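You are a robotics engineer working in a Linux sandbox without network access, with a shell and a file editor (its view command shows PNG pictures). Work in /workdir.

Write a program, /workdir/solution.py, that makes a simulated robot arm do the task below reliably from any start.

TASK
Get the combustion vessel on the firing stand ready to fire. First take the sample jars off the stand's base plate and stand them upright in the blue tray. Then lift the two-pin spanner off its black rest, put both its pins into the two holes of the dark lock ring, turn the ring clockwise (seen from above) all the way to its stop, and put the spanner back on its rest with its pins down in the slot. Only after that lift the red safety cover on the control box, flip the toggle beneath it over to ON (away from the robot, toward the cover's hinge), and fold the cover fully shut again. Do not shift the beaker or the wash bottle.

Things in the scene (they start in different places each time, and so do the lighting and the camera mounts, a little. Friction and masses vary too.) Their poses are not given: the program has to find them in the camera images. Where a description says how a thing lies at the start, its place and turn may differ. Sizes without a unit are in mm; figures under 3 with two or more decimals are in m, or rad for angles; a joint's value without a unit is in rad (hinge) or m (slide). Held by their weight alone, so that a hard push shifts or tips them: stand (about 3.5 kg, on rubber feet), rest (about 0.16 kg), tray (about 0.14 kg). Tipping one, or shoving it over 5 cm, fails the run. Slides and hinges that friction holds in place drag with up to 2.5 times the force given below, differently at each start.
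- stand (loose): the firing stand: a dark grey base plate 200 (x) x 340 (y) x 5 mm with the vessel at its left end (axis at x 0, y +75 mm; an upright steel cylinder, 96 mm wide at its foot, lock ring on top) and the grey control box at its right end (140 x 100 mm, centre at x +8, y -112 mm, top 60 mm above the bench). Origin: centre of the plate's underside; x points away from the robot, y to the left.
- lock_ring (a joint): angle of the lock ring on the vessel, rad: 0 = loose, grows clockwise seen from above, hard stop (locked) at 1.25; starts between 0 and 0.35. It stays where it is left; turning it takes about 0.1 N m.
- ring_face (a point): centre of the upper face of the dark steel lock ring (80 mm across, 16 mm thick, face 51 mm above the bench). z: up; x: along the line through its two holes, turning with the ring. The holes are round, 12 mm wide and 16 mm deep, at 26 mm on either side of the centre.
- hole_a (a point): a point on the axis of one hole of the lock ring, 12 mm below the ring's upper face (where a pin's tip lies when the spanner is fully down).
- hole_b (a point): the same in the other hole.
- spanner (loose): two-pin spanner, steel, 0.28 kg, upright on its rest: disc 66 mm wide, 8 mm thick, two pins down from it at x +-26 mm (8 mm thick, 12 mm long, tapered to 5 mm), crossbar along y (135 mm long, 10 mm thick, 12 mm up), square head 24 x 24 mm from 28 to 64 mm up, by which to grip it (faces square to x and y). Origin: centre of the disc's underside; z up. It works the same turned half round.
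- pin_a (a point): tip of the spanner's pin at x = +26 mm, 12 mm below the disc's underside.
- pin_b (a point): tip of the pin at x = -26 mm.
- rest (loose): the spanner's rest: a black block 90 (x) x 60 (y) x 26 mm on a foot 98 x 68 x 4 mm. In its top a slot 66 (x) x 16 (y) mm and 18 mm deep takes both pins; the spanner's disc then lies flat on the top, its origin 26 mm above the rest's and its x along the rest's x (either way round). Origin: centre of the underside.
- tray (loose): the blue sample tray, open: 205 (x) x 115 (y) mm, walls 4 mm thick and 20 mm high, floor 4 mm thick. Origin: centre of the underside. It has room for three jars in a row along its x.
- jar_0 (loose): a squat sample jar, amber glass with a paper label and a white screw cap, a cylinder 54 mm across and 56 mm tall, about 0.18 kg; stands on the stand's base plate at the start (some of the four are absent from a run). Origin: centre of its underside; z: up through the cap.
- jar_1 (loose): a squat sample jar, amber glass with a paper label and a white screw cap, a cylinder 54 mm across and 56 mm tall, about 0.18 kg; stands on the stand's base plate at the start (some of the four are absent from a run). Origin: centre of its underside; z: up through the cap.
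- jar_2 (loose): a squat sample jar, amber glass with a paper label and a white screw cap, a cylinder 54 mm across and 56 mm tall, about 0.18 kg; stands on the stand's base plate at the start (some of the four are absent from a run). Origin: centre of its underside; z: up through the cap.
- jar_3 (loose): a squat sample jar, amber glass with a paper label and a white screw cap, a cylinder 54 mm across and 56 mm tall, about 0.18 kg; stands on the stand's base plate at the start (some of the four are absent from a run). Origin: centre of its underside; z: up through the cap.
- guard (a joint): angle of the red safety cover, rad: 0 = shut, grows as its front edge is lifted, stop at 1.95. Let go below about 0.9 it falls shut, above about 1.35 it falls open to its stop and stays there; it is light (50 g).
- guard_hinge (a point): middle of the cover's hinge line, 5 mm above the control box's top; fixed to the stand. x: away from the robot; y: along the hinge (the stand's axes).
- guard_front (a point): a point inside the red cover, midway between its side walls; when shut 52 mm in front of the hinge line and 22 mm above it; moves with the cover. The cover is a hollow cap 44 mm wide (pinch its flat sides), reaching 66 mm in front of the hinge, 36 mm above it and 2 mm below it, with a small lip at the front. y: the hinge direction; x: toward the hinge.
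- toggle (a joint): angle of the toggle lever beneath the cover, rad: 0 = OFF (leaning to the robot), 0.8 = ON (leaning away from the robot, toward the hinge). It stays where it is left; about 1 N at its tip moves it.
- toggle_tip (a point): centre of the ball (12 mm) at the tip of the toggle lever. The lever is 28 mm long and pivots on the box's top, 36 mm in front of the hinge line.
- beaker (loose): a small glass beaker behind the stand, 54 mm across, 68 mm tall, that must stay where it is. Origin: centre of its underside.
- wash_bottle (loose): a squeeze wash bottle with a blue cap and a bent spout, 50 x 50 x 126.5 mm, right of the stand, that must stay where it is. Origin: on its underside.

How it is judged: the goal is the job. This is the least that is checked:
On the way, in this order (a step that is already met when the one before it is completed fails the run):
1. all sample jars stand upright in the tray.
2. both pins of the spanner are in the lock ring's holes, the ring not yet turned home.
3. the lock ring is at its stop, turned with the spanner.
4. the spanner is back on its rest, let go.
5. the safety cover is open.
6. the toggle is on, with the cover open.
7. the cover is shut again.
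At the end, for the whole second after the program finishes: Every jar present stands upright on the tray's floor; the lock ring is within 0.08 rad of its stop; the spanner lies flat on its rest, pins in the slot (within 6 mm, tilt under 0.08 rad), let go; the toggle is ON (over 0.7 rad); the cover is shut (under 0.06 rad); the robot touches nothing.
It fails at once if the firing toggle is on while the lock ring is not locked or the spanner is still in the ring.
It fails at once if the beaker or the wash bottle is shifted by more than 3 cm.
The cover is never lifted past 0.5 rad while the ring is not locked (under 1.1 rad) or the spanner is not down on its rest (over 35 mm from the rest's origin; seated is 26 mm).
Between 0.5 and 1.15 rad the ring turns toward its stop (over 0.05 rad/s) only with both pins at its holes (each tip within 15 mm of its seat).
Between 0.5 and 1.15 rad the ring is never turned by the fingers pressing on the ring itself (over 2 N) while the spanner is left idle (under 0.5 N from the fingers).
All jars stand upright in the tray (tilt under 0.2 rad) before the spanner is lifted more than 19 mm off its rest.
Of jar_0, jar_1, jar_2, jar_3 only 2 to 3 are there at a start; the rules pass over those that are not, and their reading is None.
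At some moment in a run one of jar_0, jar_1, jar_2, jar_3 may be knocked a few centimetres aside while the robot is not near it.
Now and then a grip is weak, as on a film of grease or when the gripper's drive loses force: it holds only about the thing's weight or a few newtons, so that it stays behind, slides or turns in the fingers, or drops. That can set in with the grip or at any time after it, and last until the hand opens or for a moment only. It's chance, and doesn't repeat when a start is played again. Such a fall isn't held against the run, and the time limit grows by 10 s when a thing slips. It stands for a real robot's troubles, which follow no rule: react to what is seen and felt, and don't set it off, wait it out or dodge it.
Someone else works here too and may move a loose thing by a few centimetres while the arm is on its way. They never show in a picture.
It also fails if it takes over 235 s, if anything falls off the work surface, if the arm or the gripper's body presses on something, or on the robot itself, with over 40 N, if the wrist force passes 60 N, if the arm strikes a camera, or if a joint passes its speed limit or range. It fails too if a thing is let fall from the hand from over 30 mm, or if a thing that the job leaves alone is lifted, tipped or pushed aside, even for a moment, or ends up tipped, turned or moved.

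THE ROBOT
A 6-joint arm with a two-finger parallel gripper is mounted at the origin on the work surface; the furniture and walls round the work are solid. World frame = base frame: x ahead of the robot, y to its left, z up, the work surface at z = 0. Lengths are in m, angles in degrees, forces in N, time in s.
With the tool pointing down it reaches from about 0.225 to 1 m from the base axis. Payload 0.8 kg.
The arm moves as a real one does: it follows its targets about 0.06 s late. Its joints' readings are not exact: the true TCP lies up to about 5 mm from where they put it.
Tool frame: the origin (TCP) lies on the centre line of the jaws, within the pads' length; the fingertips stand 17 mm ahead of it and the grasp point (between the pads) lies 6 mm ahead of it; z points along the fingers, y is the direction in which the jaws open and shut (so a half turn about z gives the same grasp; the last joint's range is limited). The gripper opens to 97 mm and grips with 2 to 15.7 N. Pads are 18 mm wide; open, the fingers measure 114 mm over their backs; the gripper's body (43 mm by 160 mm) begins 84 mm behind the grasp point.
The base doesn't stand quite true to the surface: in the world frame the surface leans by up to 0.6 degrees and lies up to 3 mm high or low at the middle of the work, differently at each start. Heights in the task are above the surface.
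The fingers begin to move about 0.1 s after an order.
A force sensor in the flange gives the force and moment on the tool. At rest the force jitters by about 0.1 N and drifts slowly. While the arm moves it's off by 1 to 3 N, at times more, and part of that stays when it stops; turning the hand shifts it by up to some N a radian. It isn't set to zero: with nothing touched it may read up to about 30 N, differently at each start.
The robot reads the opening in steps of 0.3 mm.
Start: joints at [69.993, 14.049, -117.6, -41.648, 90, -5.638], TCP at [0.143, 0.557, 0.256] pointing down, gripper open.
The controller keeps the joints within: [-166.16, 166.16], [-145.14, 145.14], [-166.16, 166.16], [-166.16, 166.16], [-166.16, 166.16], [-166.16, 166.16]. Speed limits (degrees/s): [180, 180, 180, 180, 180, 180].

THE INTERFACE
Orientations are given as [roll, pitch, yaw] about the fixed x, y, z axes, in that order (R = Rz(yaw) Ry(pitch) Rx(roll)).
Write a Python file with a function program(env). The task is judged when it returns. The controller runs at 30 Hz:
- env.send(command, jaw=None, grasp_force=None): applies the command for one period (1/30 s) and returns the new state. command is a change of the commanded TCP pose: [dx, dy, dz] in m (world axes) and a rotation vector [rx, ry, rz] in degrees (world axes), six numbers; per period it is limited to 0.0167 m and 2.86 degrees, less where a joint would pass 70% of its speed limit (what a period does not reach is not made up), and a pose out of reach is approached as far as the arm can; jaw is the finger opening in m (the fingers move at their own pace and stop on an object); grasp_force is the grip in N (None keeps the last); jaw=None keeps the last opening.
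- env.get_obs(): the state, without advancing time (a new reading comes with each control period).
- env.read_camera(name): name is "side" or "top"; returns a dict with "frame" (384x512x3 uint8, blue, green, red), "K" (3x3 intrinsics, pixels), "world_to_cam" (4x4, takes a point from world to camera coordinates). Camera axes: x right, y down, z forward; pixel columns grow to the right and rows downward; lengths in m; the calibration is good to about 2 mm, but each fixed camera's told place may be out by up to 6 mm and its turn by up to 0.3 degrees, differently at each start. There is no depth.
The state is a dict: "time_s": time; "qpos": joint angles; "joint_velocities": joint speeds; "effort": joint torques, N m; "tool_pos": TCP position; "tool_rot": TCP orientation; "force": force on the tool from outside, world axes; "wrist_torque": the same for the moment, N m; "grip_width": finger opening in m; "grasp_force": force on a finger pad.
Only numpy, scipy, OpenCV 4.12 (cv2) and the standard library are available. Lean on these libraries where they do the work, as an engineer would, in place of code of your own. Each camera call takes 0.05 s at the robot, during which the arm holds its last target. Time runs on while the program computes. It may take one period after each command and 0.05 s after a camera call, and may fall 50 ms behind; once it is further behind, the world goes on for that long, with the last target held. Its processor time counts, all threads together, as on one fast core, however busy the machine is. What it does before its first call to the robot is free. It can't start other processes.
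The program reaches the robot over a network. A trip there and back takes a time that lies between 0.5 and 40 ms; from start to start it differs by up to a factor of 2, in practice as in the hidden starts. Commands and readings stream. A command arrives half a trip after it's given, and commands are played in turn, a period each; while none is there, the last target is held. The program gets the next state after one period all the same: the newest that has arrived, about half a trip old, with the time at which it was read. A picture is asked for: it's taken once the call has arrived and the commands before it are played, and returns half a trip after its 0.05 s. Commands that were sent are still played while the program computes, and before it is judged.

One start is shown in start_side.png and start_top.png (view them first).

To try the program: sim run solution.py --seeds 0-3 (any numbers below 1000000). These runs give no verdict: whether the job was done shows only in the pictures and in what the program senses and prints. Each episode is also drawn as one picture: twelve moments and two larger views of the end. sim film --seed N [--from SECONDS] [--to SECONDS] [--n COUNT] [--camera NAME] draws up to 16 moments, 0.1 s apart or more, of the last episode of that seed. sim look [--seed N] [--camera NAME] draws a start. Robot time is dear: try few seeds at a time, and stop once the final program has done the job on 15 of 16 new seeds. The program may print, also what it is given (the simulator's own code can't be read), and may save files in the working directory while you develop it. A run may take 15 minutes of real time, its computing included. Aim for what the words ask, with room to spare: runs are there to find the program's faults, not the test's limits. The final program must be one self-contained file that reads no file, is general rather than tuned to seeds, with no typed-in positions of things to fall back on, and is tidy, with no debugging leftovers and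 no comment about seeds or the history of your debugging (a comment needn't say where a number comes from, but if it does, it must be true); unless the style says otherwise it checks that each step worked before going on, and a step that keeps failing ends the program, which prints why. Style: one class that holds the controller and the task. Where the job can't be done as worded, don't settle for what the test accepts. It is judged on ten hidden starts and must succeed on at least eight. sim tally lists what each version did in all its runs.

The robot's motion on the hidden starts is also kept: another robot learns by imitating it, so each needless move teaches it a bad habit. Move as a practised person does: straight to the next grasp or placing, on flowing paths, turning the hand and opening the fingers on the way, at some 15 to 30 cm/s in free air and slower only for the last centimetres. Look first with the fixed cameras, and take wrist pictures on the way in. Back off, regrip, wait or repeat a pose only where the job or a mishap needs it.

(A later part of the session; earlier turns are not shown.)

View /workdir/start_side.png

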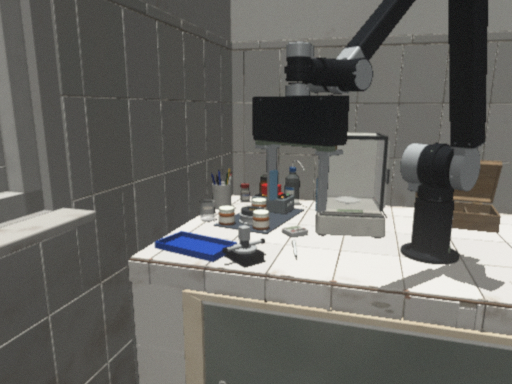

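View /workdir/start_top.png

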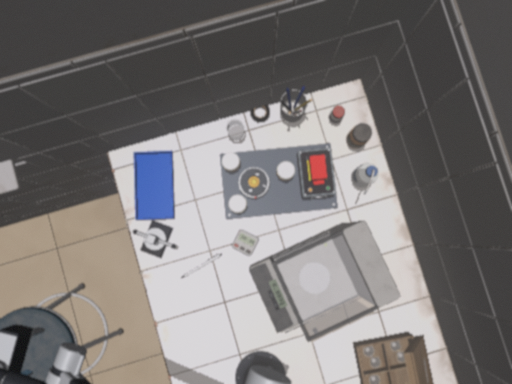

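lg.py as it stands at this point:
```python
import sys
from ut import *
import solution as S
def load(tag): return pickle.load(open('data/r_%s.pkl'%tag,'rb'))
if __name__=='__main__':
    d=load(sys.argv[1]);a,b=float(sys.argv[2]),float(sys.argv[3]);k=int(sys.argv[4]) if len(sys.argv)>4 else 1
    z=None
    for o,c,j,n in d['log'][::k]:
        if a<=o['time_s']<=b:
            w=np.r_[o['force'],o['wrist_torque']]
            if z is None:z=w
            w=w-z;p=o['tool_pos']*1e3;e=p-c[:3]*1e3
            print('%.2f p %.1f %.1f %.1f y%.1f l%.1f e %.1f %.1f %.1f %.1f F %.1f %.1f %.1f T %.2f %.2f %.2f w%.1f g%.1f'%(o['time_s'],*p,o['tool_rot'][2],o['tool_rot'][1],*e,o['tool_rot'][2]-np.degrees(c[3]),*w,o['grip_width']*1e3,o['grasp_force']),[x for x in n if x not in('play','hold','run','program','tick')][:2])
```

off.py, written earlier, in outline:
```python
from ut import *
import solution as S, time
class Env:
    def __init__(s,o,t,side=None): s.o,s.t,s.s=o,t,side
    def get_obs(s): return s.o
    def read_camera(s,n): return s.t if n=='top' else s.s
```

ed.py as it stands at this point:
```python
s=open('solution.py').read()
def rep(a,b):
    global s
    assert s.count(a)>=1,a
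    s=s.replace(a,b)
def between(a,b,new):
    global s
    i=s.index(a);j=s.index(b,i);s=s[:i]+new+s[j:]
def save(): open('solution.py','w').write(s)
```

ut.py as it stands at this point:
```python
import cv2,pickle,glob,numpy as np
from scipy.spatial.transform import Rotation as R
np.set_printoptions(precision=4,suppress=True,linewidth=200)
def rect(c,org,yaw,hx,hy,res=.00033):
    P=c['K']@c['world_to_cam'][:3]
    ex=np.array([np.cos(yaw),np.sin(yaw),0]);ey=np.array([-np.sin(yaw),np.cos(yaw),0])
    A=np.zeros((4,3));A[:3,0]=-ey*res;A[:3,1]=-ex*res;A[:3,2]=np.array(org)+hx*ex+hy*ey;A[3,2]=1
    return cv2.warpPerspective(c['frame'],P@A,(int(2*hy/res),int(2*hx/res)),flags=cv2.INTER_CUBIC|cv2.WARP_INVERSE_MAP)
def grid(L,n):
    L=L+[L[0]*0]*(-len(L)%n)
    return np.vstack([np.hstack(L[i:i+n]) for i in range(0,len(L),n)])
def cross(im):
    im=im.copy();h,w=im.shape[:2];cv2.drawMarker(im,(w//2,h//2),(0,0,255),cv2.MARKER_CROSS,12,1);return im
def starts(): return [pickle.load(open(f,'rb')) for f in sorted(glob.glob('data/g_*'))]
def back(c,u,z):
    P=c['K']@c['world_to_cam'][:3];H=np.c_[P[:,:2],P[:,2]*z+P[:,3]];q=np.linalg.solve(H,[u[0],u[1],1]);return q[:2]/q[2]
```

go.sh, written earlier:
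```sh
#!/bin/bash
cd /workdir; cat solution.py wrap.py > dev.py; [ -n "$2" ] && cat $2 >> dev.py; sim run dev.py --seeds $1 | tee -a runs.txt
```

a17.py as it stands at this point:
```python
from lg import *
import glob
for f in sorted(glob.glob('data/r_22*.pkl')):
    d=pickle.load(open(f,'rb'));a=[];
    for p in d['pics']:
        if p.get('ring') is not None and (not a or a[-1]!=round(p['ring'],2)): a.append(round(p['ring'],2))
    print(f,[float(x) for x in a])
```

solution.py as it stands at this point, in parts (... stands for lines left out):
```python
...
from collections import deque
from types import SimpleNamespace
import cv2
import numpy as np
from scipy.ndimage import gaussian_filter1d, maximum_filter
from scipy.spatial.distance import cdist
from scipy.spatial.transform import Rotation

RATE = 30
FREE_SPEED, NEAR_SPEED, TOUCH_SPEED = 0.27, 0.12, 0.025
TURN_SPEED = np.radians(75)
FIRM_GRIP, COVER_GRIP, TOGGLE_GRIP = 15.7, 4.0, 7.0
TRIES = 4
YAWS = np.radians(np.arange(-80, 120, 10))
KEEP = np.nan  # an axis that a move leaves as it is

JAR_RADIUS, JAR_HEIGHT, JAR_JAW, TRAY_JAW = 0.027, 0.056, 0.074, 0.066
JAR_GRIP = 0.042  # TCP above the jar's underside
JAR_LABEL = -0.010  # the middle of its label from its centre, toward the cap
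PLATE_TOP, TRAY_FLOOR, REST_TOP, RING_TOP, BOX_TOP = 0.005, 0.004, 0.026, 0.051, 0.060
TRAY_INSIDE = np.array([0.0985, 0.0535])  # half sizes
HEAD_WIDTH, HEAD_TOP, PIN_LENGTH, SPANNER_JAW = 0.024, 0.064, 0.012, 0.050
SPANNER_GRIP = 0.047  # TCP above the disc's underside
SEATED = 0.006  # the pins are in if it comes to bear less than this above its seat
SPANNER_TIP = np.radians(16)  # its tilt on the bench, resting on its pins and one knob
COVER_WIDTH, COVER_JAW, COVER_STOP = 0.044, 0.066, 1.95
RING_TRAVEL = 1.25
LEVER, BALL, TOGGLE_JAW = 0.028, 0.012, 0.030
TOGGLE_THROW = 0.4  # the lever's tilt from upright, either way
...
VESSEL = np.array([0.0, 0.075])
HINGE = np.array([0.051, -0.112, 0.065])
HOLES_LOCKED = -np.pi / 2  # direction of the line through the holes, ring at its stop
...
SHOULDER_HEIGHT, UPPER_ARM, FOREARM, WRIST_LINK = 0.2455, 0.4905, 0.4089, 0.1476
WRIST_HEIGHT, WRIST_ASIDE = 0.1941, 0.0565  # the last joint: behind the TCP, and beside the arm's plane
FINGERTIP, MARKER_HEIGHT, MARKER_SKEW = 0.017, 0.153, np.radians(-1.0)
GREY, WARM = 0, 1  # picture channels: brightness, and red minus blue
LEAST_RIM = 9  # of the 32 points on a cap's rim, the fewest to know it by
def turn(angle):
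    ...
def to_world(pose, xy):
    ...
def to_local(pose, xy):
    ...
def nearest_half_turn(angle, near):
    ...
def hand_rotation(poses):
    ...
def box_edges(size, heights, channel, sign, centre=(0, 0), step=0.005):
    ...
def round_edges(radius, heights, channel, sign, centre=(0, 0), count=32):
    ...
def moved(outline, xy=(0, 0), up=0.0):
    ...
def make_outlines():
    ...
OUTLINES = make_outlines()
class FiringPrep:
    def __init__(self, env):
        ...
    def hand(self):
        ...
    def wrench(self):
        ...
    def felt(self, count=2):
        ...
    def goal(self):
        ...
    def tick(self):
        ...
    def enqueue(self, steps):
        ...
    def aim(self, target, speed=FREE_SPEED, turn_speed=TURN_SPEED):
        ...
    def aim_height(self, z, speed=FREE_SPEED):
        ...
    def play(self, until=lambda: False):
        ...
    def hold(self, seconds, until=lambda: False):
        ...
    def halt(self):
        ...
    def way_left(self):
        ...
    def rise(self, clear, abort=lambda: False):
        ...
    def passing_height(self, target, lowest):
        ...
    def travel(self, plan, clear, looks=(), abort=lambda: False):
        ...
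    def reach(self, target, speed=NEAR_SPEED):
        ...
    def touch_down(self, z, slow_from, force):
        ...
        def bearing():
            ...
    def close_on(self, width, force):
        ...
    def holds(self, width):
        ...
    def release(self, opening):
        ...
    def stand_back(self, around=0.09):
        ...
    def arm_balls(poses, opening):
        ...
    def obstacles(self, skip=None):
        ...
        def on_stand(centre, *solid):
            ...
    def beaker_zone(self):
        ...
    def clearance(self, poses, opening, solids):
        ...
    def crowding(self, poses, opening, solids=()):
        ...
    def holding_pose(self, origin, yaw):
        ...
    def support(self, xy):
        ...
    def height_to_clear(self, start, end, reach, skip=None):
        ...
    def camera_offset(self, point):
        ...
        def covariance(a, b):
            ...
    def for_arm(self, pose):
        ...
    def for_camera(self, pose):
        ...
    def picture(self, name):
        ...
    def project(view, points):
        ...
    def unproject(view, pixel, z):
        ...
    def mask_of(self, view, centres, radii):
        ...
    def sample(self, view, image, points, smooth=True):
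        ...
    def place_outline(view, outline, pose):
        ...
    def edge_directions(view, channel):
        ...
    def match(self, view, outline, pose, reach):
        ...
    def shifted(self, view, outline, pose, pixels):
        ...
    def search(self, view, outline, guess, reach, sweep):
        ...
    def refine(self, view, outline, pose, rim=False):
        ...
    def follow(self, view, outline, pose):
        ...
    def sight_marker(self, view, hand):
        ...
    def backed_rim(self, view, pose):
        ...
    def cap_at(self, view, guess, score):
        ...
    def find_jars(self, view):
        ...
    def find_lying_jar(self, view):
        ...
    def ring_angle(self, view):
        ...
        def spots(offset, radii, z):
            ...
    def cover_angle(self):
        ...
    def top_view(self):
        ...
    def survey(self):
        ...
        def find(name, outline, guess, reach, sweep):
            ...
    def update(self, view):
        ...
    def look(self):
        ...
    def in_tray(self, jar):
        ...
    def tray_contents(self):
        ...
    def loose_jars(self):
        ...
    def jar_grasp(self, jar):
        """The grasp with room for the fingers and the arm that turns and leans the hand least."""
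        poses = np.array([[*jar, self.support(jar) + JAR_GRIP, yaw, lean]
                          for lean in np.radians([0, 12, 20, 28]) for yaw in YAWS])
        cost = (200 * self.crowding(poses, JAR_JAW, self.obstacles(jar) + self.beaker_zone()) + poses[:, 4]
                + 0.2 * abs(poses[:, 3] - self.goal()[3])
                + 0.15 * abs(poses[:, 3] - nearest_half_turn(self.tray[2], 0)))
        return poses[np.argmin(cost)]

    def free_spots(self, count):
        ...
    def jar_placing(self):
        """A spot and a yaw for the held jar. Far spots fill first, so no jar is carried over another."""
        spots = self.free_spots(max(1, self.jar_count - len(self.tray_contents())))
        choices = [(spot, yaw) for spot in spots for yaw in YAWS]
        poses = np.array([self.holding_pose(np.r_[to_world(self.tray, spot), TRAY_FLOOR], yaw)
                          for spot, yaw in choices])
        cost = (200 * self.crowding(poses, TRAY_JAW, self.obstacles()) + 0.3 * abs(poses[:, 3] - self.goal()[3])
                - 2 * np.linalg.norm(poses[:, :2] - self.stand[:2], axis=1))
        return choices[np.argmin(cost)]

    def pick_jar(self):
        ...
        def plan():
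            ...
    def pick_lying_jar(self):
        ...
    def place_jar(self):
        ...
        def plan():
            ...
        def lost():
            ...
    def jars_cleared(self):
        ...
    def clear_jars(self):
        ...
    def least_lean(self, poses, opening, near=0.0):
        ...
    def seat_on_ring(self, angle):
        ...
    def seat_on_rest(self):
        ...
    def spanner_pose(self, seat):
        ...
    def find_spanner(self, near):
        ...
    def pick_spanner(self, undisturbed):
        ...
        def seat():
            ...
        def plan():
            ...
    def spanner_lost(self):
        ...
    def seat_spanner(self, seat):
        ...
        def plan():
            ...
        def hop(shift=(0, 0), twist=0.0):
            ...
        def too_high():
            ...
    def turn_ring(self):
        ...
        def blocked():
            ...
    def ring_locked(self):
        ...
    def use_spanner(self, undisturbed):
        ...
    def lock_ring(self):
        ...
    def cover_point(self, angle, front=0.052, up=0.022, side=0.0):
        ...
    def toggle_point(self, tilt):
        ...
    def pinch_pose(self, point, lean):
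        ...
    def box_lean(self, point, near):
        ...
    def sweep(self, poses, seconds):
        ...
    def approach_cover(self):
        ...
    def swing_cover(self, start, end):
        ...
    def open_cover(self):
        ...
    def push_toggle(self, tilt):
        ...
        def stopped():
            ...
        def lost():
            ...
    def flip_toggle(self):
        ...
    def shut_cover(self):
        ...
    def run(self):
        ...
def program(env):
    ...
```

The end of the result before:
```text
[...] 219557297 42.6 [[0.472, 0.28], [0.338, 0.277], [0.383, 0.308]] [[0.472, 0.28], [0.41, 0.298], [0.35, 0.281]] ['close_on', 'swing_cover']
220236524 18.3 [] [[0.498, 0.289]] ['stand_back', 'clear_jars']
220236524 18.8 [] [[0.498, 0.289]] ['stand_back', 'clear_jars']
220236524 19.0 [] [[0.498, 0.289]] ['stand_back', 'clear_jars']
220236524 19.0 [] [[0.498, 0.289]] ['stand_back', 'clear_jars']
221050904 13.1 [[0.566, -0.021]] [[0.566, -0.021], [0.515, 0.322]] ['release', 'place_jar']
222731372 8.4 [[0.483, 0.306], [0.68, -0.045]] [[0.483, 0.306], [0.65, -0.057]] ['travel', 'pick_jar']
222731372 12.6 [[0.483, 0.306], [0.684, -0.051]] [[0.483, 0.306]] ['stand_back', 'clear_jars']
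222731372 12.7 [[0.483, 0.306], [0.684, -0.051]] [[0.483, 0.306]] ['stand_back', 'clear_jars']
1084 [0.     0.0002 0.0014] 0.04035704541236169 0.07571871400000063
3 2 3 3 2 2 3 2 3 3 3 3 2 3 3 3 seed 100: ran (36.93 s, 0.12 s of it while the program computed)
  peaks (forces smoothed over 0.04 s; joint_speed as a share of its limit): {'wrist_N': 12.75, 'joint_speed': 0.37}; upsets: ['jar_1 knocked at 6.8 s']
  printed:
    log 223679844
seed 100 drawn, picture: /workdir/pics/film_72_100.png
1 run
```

```bash
cd /workdir && awk 'length>120{print FNR": "length}' solution.py; sim run solution.py --seeds 200-207 | tee f1.txt | grep -v drawn; sim run solution.py --seeds 208-215 | tee f2.txt | grep -v drawn
```

```text
seed 200: ran (39.86 s, 0.2 s of it while the program computed)
  peaks (forces smoothed over 0.04 s; joint_speed as a share of its limit): {'wrist_N': 17.61, 'joint_speed': 0.26}
seed 201: ran (42.59 s, 0.13 s of it while the program computed)
  peaks (forces smoothed over 0.04 s; joint_speed as a share of its limit): {'wrist_N': 13.4, 'joint_speed': 0.36}; upsets: ['jar_1 knocked at 9.0 s']
seed 202: ran (15.92 s, 0.15 s of it while the program computed)
  peaks (forces smoothed over 0.04 s; joint_speed as a share of its limit): {'wrist_N': 13.58, 'joint_speed': 0.25}
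  printed:
    Stopped: there is no room for the arm where the hand must go
seed 203: ran (37.65 s, 0.16 s of it while the program computed)
  peaks (forces smoothed over 0.04 s; joint_speed as a share of its limit): {'wrist_N': 16.98, 'joint_speed': 0.32}; upsets: ['tray was moved 23 mm at 2.0 s', 'jar_3 knocked at 15.1 s']
seed 204: ran (35.18 s, 0.14 s of it while the program computed)
  peaks (forces smoothed over 0.04 s; joint_speed as a share of its limit): {'wrist_N': 14.33, 'joint_speed': 0.43}; upsets: ['jar_2 knocked at 19.9 s']
seed 205: ran (44.75 s, 0.2 s of it while the program computed)
  peaks (forces smoothed over 0.04 s; joint_speed as a share of its limit): {'wrist_N': 16.12, 'joint_speed': 0.57}; upsets: ['tray was moved 21 mm at 2.1 s', 'jar_0 knocked at 11.2 s']
seed 206: ran (41.13 s, 0.14 s of it while the program computed)
  peaks (forces smoothed over 0.04 s; joint_speed as a share of its limit): {'wrist_N': 14.16, 'joint_speed': 0.36}; upsets: ['tray was moved 22 mm at 2.0 s']
seed 207: ran (35.86 s, 0.17 s of it while the program computed)
  peaks (forces smoothed over 0.04 s; joint_speed as a share of its limit): {'wrist_N': 16.21, 'joint_speed': 0.35}; upsets: ['tray was moved 16 mm at 1.5 s']
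8 run
seed 208: ran (37.74 s, 0.14 s of it while the program computed)
  peaks (forces smoothed over 0.04 s; joint_speed as a share of its limit): {'wrist_N': 15.74, 'joint_speed': 0.34}; upsets: ['jar_0 knocked at 27.0 s']
seed 209: ran (41.15 s, 0.16 s of it while the program computed)
  peaks (forces smoothed over 0.04 s; joint_speed as a share of its limit): {'wrist_N': 18.13, 'joint_speed': 0.46}
seed 210: ran (42.79 s, 0.17 s of it while the program computed)
  peaks (forces smoothed over 0.04 s; joint_speed as a share of its limit): {'wrist_N': 16.92, 'joint_speed': 0.42}; upsets: ['tray was moved 23 mm at 2.0 s', 'jar_2 knocked at 35.4 s']
seed 211: ran (40.16 s, 0.15 s of it while the program computed)
  peaks (forces smoothed over 0.04 s; joint_speed as a share of its limit): {'wrist_N': 13.55, 'joint_speed': 0.44}; upsets: ['tray was moved 22 mm at 1.5 s', 'jar_3 knocked at 23.5 s']
seed 212: ran (37.46 s, 0.13 s of it while the program computed)
  peaks (forces smoothed over 0.04 s; joint_speed as a share of its limit): {'wrist_N': 15.93, 'joint_speed': 0.54}
seed 213: ran (41.67 s, 0.15 s of it while the program computed)
  peaks (forces smoothed over 0.04 s; joint_speed as a share of its limit): {'wrist_N': 16.77, 'joint_speed': 0.39}
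seed 214: ran (34.3 s, 0.12 s of it while the program computed)
  peaks (forces smoothed over 0.04 s; joint_speed as a share of its limit): {'wrist_N': 19.52, 'joint_speed': 0.44}; upsets: ['tray was moved 24 mm at 1.5 s', 'jar_3 knocked at 18.3 s']
seed 215: ran (37.11 s, 0.16 s of it while the program computed)
  peaks (forces smoothed over 0.04 s; joint_speed as a share of its limit): {'wrist_N': 16.74, 'joint_speed': 0.27}; upsets: ['tray was moved 25 mm at 1.2 s']
8 run
```

View /workdir/pics/film_80_202.png

```bash
cd /workdir && grep drawn f1.txt f2.txt; ./go.sh 202
```

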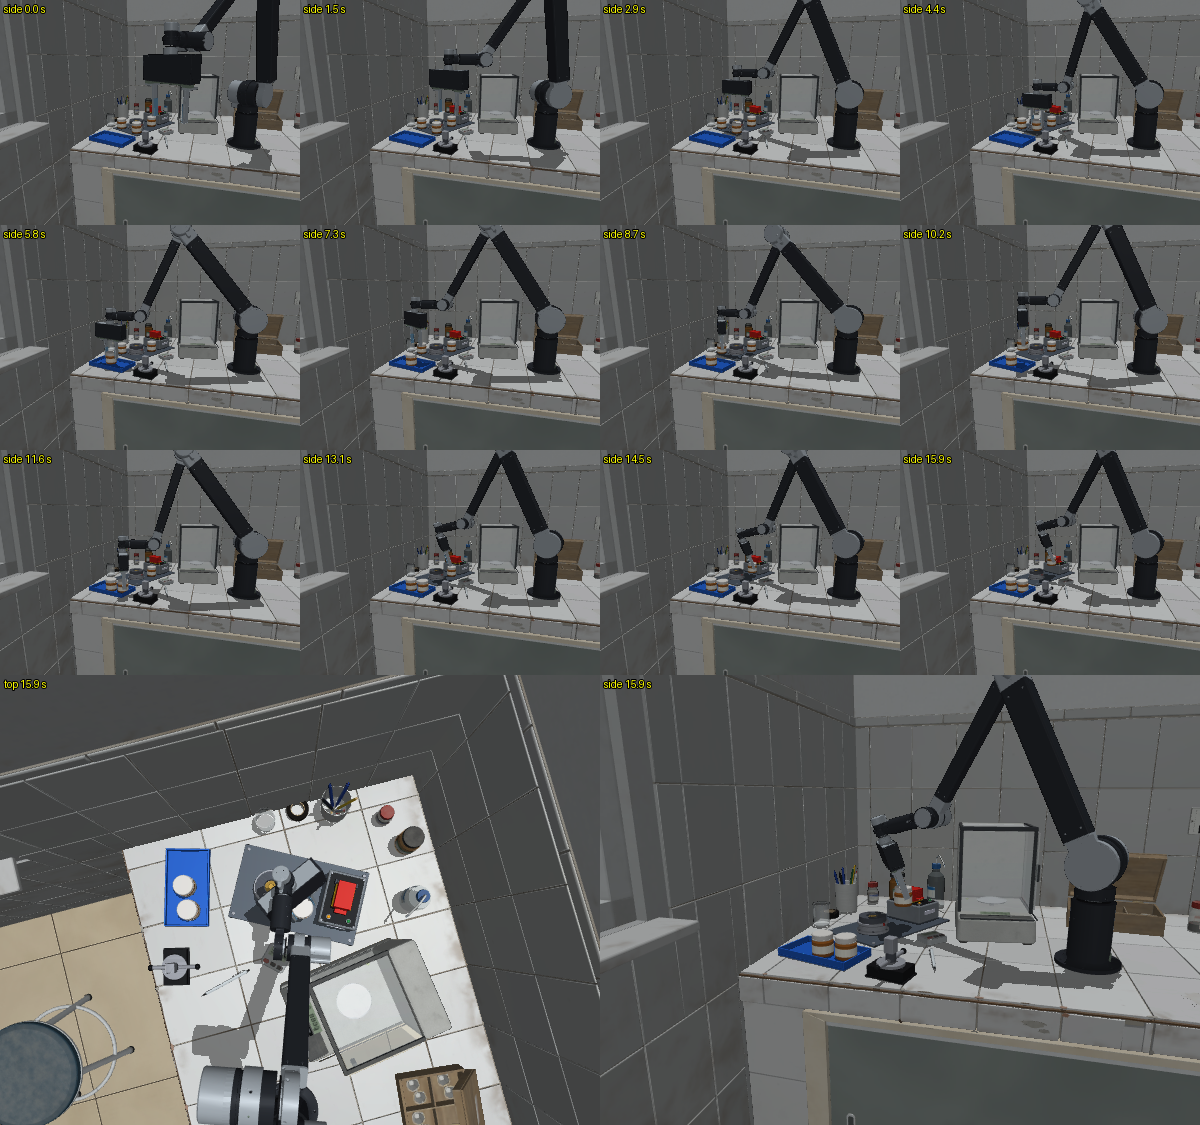

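```text
f1.txt:seed 200 drawn, picture: /workdir/pics/film_80_200.png
f1.txt:seed 201 drawn, picture: /workdir/pics/film_80_201.png
f1.txt:seed 202 drawn, picture: /workdir/pics/film_80_202.png
f1.txt:seed 203 drawn, picture: /workdir/pics/film_80_203.png
f1.txt:seed 204 drawn, picture: /workdir/pics/film_80_204.png
f1.txt:seed 205 drawn, picture: /workdir/pics/film_80_205.png
f1.txt:seed 206 drawn, picture: /workdir/pics/film_80_206.png
f1.txt:seed 207 drawn, picture: /workdir/pics/film_80_207.png
f2.txt:seed 208 drawn, picture: /workdir/pics/film_88_208.png
f2.txt:seed 209 drawn, picture: /workdir/pics/film_88_209.png
f2.txt:seed 210 drawn, picture: /workdir/pics/film_88_210.png
f2.txt:seed 211 drawn, picture: /workdir/pics/film_88_211.png
f2.txt:seed 212 drawn, picture: /workdir/pics/film_88_212.png
f2.txt:seed 213 drawn, picture: /workdir/pics/film_88_213.png
f2.txt:seed 214 drawn, picture: /workdir/pics/film_88_214.png
f2.txt:seed 215 drawn, picture: /workdir/pics/film_88_215.png
seed 202: ran (15.68 s, 0.13 s of it while the program computed)
  peaks (forces smoothed over 0.04 s; joint_speed as a share of its limit): {'wrist_N': 13.46, 'joint_speed': 0.25}
  printed:
    Stopped: there is no room for the arm where the hand must go
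    log 224648094
seed 202 drawn, picture: /workdir/pics/film_89_202.png
1 run
```

```bash
cd /workdir && cat > a27.py <<'E'
from lg import *
from off import Env
d=load('224648094');p=[p for p in d['pics'] if 'stand' in p][-1]
r=S.FiringPrep(Env(d['log'][-1][0],p['cam']));r.sightings=list(d['sight']);r.stand,r.rest,r.tray=p['stand'],p['rest'],p['tray'];r.fixtures=d['fix'];r.jar_count=3
r.jars=[j for j in p['jars'] if r.in_tray(j)];print(r.tray,r.stand,p['jars'],r.tray_contents(),np.degrees(r.hand()[3:]),d['log'][-1][0]['qpos'],d['fix'])
r.held_at=np.array([0,-S.JAR_GRIP]);r.carry_lean=r.hand()[4]
sp=r.free_spots(1)[0];print(sp,r.jar_placing())
for y in range(-140,200,10):
    q=r.holding_pose(np.r_[S.to_world(r.tray,sp),.004],np.radians(y))
    print(y,[round(r.clearance(q,S.TRAY_JAW,[f])[0]*1e3) for f in r.fixtures],round(r.clearance(q,S.TRAY_JAW,r.obstacles())[0]*1e3))
j=[j for j in p['jars'] if not r.in_tray(j)][0]
for l in (0,12,20,28):
    q=np.array([[*j,.047,np.radians(y),np.radians(l)] for y in range(-80,200,10)])
    print(l,(r.clearance(q,S.JAR_JAW,r.fixtures)*1e3).round().astype(int));print('  ',(r.clearance(q,S.JAR_JAW,r.obstacles())*1e3).round().astype(int))
E
python3 a27.py
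```

```text
[ 0.5837  0.2703 -0.0066] [ 0.5662 -0.0265 -0.2284] [array([0.5864, 0.2722]), array([0.5231, 0.2614]), array([ 0.5264, -0.0334])] [array([0.0027, 0.002 ]), array([-0.0605, -0.0092])] [40.1906 20.4954] [  -4.289    28.6222 -123.7881  -47.075    76.224   -42.5118] [(array([0., 0., 0.]), (0, 0), 0.1, 0.3), (array([1.2935, 0.1148, 0.2628]), (0.5, 2), 0, 2), (array([ 0.3111, -0.1922,  0.4048]), (0.102, 0.126), 0, 0.305)]
[ 0.0638 -0.009 ] (array([ 0.0638, -0.009 ]), np.float64(0.0))
-140 [315, 58, 150] 0
-130 [316, 47, 149] -5
-120 [318, 36, 150] -8
-110 [321, 26, 150] -8
-100 [324, 17, 152] -7
-90 [328, 10, 155] -8
-80 [333, 5, 161] -7
-70 [338, -2, 168] -4
-60 [342, -10, 176] 1
-50 [346, -16, 185] 8
-40 [349, -20, 194] 12
-30 [352, -20, 202] 12
-20 [354, -17, 210] 12
-10 [356, -12, 218] 12
0 [357, -10, 224] 12
10 [357, -13, 230] 12
20 [357, -13, 234] 12
30 [357, -10, 238] 7
40 [357, -12, 241] 1
50 [356, -17, 243] -4
60 [355, -20, 244] -8
70 [353, -20, 243] -8
80 [350, -16, 241] -7
90 [347, -11, 239] -8
100 [343, -2, 235] -8
110 [339, 5, 230] -5
120 [335, 10, 224] 0
130 [331, 17, 218] 6
140 [327, 26, 211] 12
150 [324, 36, 203] 12
160 [321, 47, 192] 12
170 [318, 58, 183] 12
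180 [316, 63, 174] 12
190 [315, 69, 166] 12
0 [-47 -47 -47 -47 -47 -47 -47 -47 -47 -47 -47 -47 -47 -47 -47 -47 -47 -47 -47 -47 -47 -47 -47 -47 -47 -47 -47 -47]
   [17 12  7  4  2  0  0  0  0  1  4  8 13 18 25 32 31 24 17 12  7  4  2  0  0  0  0  1]
12 [-55 -48 -41 -34 -27 -20 -15 -11  -7  -5  -5  -5  -7 -10 -14 -19 -25 -31 -37 -44 -51 -57 -63 -68 -71 -74 -78 -82]
   [15 10  6  4  1  0 -1  0 -1  0  3  6 11 16 23 29 33 26 20 14  8  4  1  0 -1  0 -1  0]
20 [-60 -47 -35 -23 -11  -1   9  16  21  25  26  25  21  16   9   0  -9 -20 -30 -41 -48 -49 -50 -54 -58 -63 -69 -75]
   [14  9  5  3  0 -1 -1 -1 -1  0  2  5 10 15 21 28 33 26 19 12  7  3  1 -1 -1 -1 -1  0]
28 [-62 -45 -27 -10   6  21  33  44  51  56  57  55  50  42  32  20   6  -9 -23 -33 -32 -33 -36 -41 -47 -54 -62 -70]
   [13  8  5  2 -1 -2 -1 -1 -1 -1  1  4  9 14 20 27 32 26 18 11  6  2  0 -1 -1 -1 -2 -1]
```

```bash
cd /workdir && cat > e10.py <<'E'
from ed import *
rep('''YAWS = np.radians(np.arange(-80, 120, 10))
''','''GRASP_YAWS, PLACING_YAWS = np.radians(np.arange(-80, 120, 10)), np.radians(np.arange(-80, 180, 10))
''')
rep('for yaw in YAWS])','for yaw in GRASP_YAWS])')
rep('for spot in spots for yaw in YAWS]','for spot in spots for yaw in PLACING_YAWS]')
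rep('''Far spots fill first, so no jar is carried over another."""''','''The far spots, hardest to reach, fill first."""''')
rep('''- 2 * np.linalg.norm(poses[:, :2] - self.stand[:2], axis=1))''','''- 2 * cdist(poses[:, :2], [(0, 0), self.stand[:2]]).sum(1))''')
save()
E
python3 e10.py; cat > mc.py <<'E'
from lg import *
from off import Env
import glob
rng=np.random.default_rng(int(sys.argv[1]));Ls=[];seen=set()
for fn in sorted(glob.glob('data/r_22*.pkl')):
    d=pickle.load(open(fn,'rb'));P=[p for p in d['pics'] if 'stand' in p];k=tuple(P[0]['stand'].round(2))
    if k in seen: continue
    seen.add(k);Ls.append((P[0]['stand'],S.to_local(P[0]['stand'],np.array(P[0]['jars'])),P[2]['tray'],P[2]['rest'],d['fix'][-2:],d['log'][0][0]))
print(len(Ls),np.array([l[0] for l in Ls]).min(0),np.array([l[0] for l in Ls]).max(0),np.array([l[2] for l in Ls]).min(0),np.array([l[2] for l in Ls]).max(0))
R={};bad=0
for it in range(int(sys.argv[2])):
    a,b,c,e=(Ls[i] for i in rng.integers(len(Ls),size=4))
    r=S.FiringPrep(Env(a[5],None));r.stand=a[0]+rng.normal(0,[.005,.005,.02]);r.jars=list(S.to_world(r.stand,b[1]));r.jar_count=len(r.jars);dd=rng.normal(0,[.006,.006,0]);r.tray,r.rest=c[2]+dd,c[3]+dd;r.fixtures+=e[4]
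    r.ring=rng.uniform(0,.35);log=[]
    def go(name,q,top,op,skip=None):
        r.queue=np.zeros((0,5));r.command[2]=top
        h=r.passing_height(q,top);way=np.linspace(r.command,q,14);way[:,2]=h
        g=r.clearance(q,op,r.fixtures)[0];gw=r.clearance(way,op,r.fixtures).min();go_=r.clearance(q,op,r.obstacles(skip))[0] if name in('pick','place') else 1
        for k,v in ((name,g),(name+'_way',gw),(name+'_obs',go_),(name+'_climb',top-h),(name+'_turn',-abs(q[3]-r.command[3])/57.3*3.283)):R.setdefault(k,[]).append(v*1e3)
        if min(g,gw)<.004: log.append((name,round(g*1e3),round(gw*1e3),(q[:2]*1e3).round().tolist(),np.degrees(q[3:]).round().tolist(),np.degrees(r.command[3:]).round().tolist()))
        r.command=q.copy();r.queue=np.zeros((0,5))
    while r.loose_jars():
        j=min(r.loose_jars(),key=lambda o:np.linalg.norm(o-r.tray[:2]));q=r.jar_grasp(j);go('pick',q,.102,S.JAR_JAW,j)
        r.held_at,r.carry_lean=np.array([0,-S.JAR_GRIP]),q[4];r.jars=[o for o in r.jars if o is not j]
        sp,y=r.jar_placing();go('place',r.holding_pose(np.r_[S.to_world(r.tray,sp),.004],y),.105,S.TRAY_JAW);r.jars.append(S.to_world(r.tray,sp+rng.normal(0,.001,2)))
    r.held_at=np.array([0,-S.SPANNER_GRIP]);r.carry_lean=r.least_lean([r.spanner_pose(r.seat_on_ring(x)) for x in (0,1.25)],.024)
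    go('rest',r.spanner_pose(r.seat_on_rest()),.129,.05);go('ring0',r.spanner_pose(r.seat_on_ring(r.ring)),.132,.024);go('ring1',r.spanner_pose(r.seat_on_ring(1.35)),.098,.024);go('rest2',r.spanner_pose(r.seat_on_rest()),.15,.05)
    l=r.box_lean(r.cover_point(0),0);go('cover',r.pinch_pose(r.cover_point(0),l),.147,.066)
    l=r.box_lean(r.cover_point(1.7),l);go('open',r.pinch_pose(r.cover_point(1.7),l),.12,.066)
    l=r.box_lean(r.toggle_point(-.4),l);go('tog',r.pinch_pose(r.toggle_point(-.4),l),.095,.066)
    l=r.box_lean(r.cover_point(1.95),l);go('open2',r.pinch_pose(r.cover_point(1.95),l),.11,.066)
    if log: bad+=1;print(it,log)
print(bad)
for k,v in R.items():
    if np.min(v)<900 and np.ptp(v)>0:print(k,np.percentile(v,[0,1,5,50]).round())
E
python3 mc.py 0 300
```

```text
23 [ 0.5596 -0.0863 -0.3807] [0.6062 0.0423 0.1559] [ 0.3806  0.2181 -0.0351] [0.591  0.3388 0.1163]
0
pick [12. 18. 19. 44.]
pick_way [13. 17. 19. 39.]
pick_obs [ 9. 10. 10. 14.]
pick_climb [-40. -20.   0.   0.]
pick_turn [-86. -86. -76. -26.]
place [ 18.  20.  30. 133.]
place_way [16. 17. 19. 39.]
place_obs [10. 10. 11. 13.]
place_climb [-50. -41.   0.   0.]
place_turn [-60. -40. -20.   0.]
rest [ 48.  54.  63. 126.]
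rest_way [ 28.  52.  62. 108.]
rest_turn [-167. -138. -124.  -69.]
ring0 [19. 20. 24. 45.]
ring0_way [16. 17. 19. 36.]
ring0_climb [-20. -20. -10.   0.]
ring0_turn [-82. -77. -67. -36.]
ring1 [17. 20. 23. 45.]
ring1_way [17. 20. 23. 45.]
ring1_turn [-77. -77. -76. -68.]
rest2 [ 48.  54.  63. 126.]
rest2_way [17. 18. 25. 45.]
rest2_turn [-147. -144. -131. -102.]
cover [ 9. 14. 19. 26.]
cover_way [16. 16. 18. 36.]
cover_climb [-10. -10.   0.   0.]
cover_turn [-141. -138. -125.  -96.]
open [50. 54. 67. 87.]
open_way [19. 22. 25. 38.]
tog [11. 16. 23. 30.]
tog_way [14. 19. 24. 31.]
open2 [39. 43. 56. 77.]
open2_way [23. 24. 27. 36.]
```

```bash
cd /workdir && cat > ends.py <<'E'
from ut import *
import sys,re
L=[]
for f in sys.argv[1:]:
    for s,p in re.findall(r'seed (\d+) drawn, picture: (\S+)',open(f).read()):
        im=cv2.imread(p);t=im[795:1015,130:440];sd=im[860:1000,760:985]
        im=np.vstack([cv2.resize(t,(480,340),interpolation=cv2.INTER_CUBIC),cv2.resize(sd,(480,298),interpolation=cv2.INTER_CUBIC)]);cv2.putText(im,s,(5,20),0,.7,(0,255,0),2);L.append(im)
for k in range(0,len(L),8):cv2.imwrite('e%d.png'%(k//8),grid(L[k:k+8],4))
E
python3 ends.py f1.txt f2.txt
```

View /workdir/e0.png

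View /workdir/e1.png

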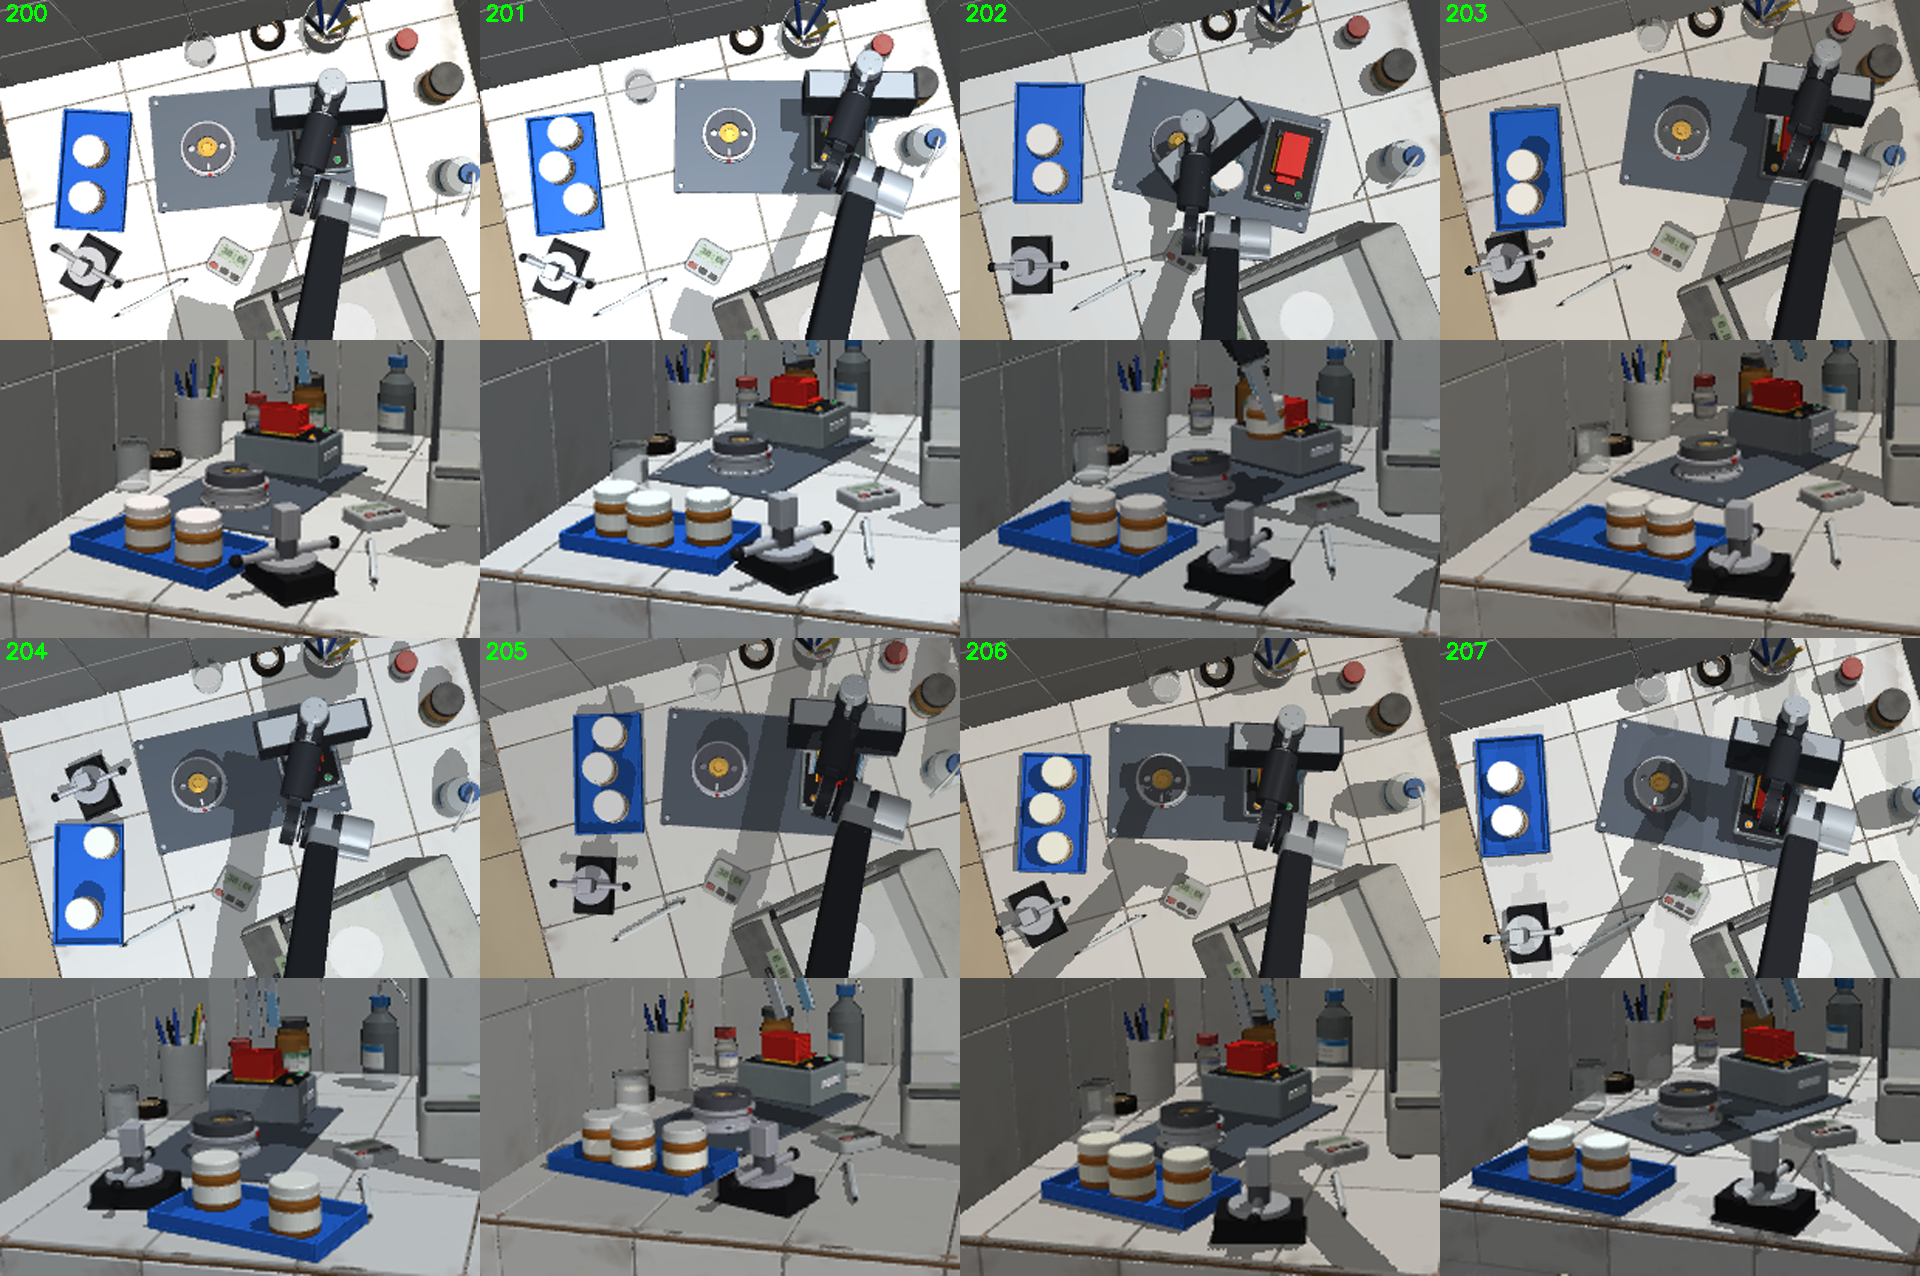

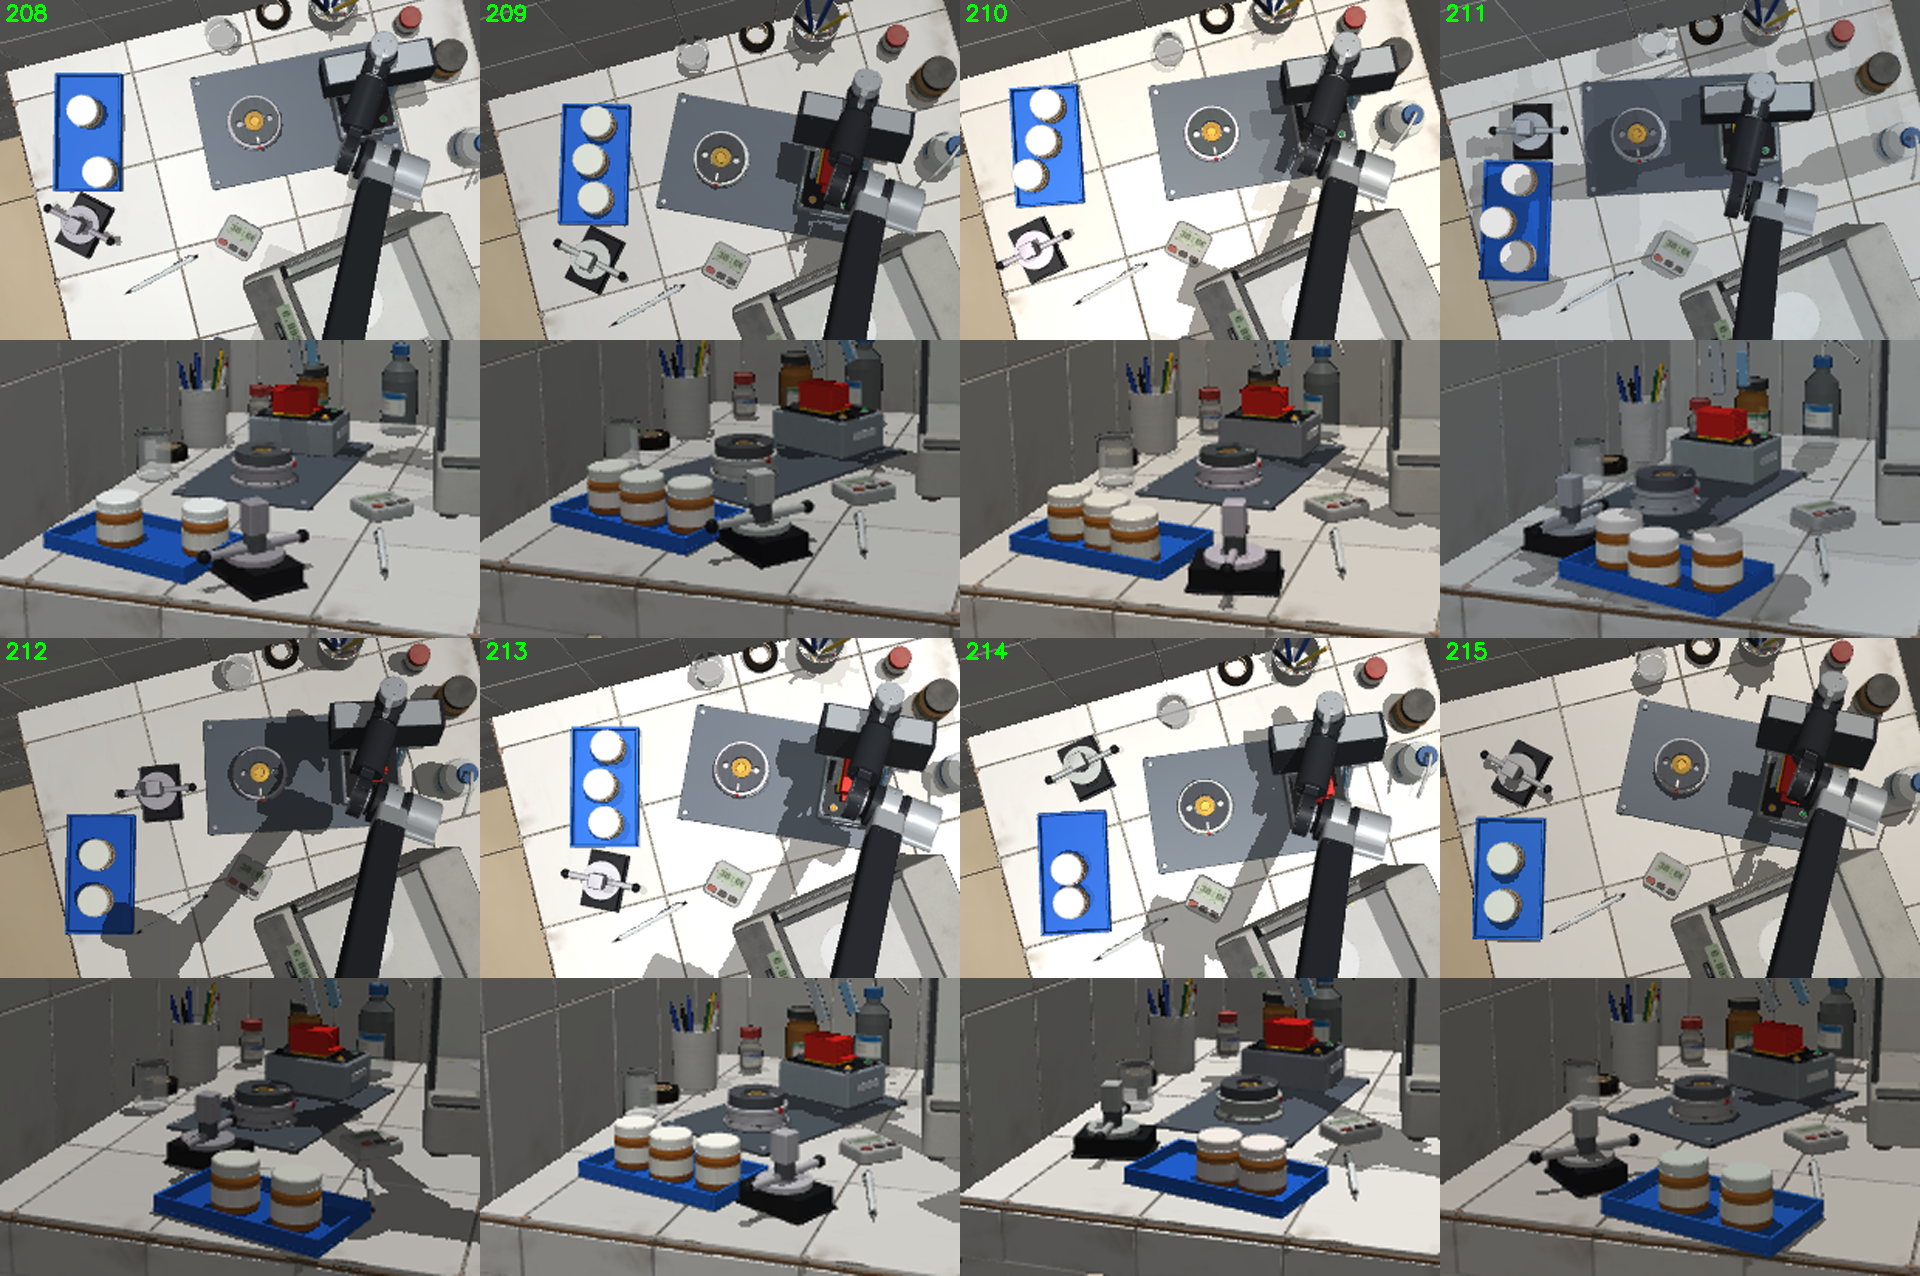

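```bash
cd /workdir && awk 'length>120{print FNR": "length}' solution.py; md5sum solution.py; sim run solution.py --seeds 202 | tee f0.txt | grep -v drawn; grep -q Stopped f0.txt || { sim run solution.py --seeds 300-307 | tee f1.txt | grep -v drawn; sim run solution.py --seeds 308-315 | tee f2.txt | grep -v drawn; python3 ends.py f1.txt f2.txt f0.txt; }
```

```text
f91426083b8e57c8e75c95a81fc0ec17  solution.py
seed 202: ran (40.5 s, 0.1 s of it while the program computed)
  peaks (forces smoothed over 0.04 s; joint_speed as a share of its limit): {'wrist_N': 17.63, 'joint_speed': 0.32}; upsets: ['jar_0 knocked at 28.2 s']
1 run
seed 300: ran (43.39 s, 0.11 s of it while the program computed)
  peaks (forces smoothed over 0.04 s; joint_speed as a share of its limit): {'wrist_N': 18.17, 'joint_speed': 0.45}; upsets: ['tray was moved 15 mm at 1.3 s']
seed 301: ran (36.04 s, 0.13 s of it while the program computed)
  peaks (forces smoothed over 0.04 s; joint_speed as a share of its limit): {'wrist_N': 14.8, 'joint_speed': 0.31}; upsets: ['tray was moved 23 mm at 1.2 s']
seed 302: stopped at 32.98 s: the arm or the gripper's body pressed on something with over 40 N (arm forearm on balance_c11) (32.98 s, 0.19 s of it while the program computed)
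  peaks (forces smoothed over 0.04 s; joint_speed as a share of its limit): {'wrist_N': 18.43, 'joint_speed': 0.37}; upsets: ['tray was moved 35 mm at 1.6 s']
seed 303: ran (35.64 s, 0.13 s of it while the program computed)
  peaks (forces smoothed over 0.04 s; joint_speed as a share of its limit): {'wrist_N': 17.68, 'joint_speed': 0.39}
seed 304: ran (41.63 s, 0.15 s of it while the program computed)
  peaks (forces smoothed over 0.04 s; joint_speed as a share of its limit): {'wrist_N': 12.65, 'joint_speed': 0.37}
seed 305: ran (40.71 s, 0.23 s of it while the program computed)
  peaks (forces smoothed over 0.04 s; joint_speed as a share of its limit): {'wrist_N': 11.5, 'joint_speed': 0.35}; upsets: ['tray was moved 32 mm at 1.4 s', 'jar_0 knocked at 15.2 s']
seed 306: ran (34.29 s, 0.22 s of it while the program computed)
  peaks (forces smoothed over 0.04 s; joint_speed as a share of its limit): {'wrist_N': 14.63, 'joint_speed': 0.33}; upsets: ['tray was moved 31 mm at 1.3 s']
seed 307: ran (40.94 s, 0.13 s of it while the program computed)
  peaks (forces smoothed over 0.04 s; joint_speed as a share of its limit): {'wrist_N': 14.9, 'joint_speed': 0.26}
8 run
seed 308: ran (41.63 s, 0.15 s of it while the program computed)
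  peaks (forces smoothed over 0.04 s; joint_speed as a share of its limit): {'wrist_N': 13.9, 'joint_speed': 0.38}; upsets: ['tray was moved 21 mm at 1.5 s']
seed 309: ran (43.14 s, 0.15 s of it while the program computed)
  peaks (forces smoothed over 0.04 s; joint_speed as a share of its limit): {'wrist_N': 13.99, 'joint_speed': 0.39}; upsets: ['jar_0 knocked at 32.2 s']
seed 310: ran (41.58 s, 0.12 s of it while the program computed)
  peaks (forces smoothed over 0.04 s; joint_speed as a share of its limit): {'wrist_N': 14.58, 'joint_speed': 0.47}
seed 311: ran (35.65 s, 0.15 s of it while the program computed)
  peaks (forces smoothed over 0.04 s; joint_speed as a share of its limit): {'wrist_N': 16.12, 'joint_speed': 0.39}; upsets: ['jar_1 knocked at 29.3 s']
seed 312: ran (40.46 s, 0.14 s of it while the program computed)
  peaks (forces smoothed over 0.04 s; joint_speed as a share of its limit): {'wrist_N': 17.85, 'joint_speed': 0.35}; upsets: ['tray was moved 31 mm at 1.7 s', 'jar_1 knocked at 18.7 s']
seed 313: ran (40.48 s, 0.14 s of it while the program computed)
  peaks (forces smoothed over 0.04 s; joint_speed as a share of its limit): {'wrist_N': 17.66, 'joint_speed': 0.38}; upsets: ['tray was moved 16 mm at 1.5 s']
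seed 314: ran (46.79 s, 0.15 s of it while the program computed)
  peaks (forces smoothed over 0.04 s; joint_speed as a share of its limit): {'wrist_N': 14.94, 'joint_speed': 0.37}; upsets: ['tray was moved 18 mm at 1.7 s', 'jar_1 knocked at 30.4 s']
seed 315: ran (37.19 s, 0.15 s of it while the program computed)
  peaks (forces smoothed over 0.04 s; joint_speed as a share of its limit): {'wrist_N': 11.72, 'joint_speed': 0.4}
8 run
```

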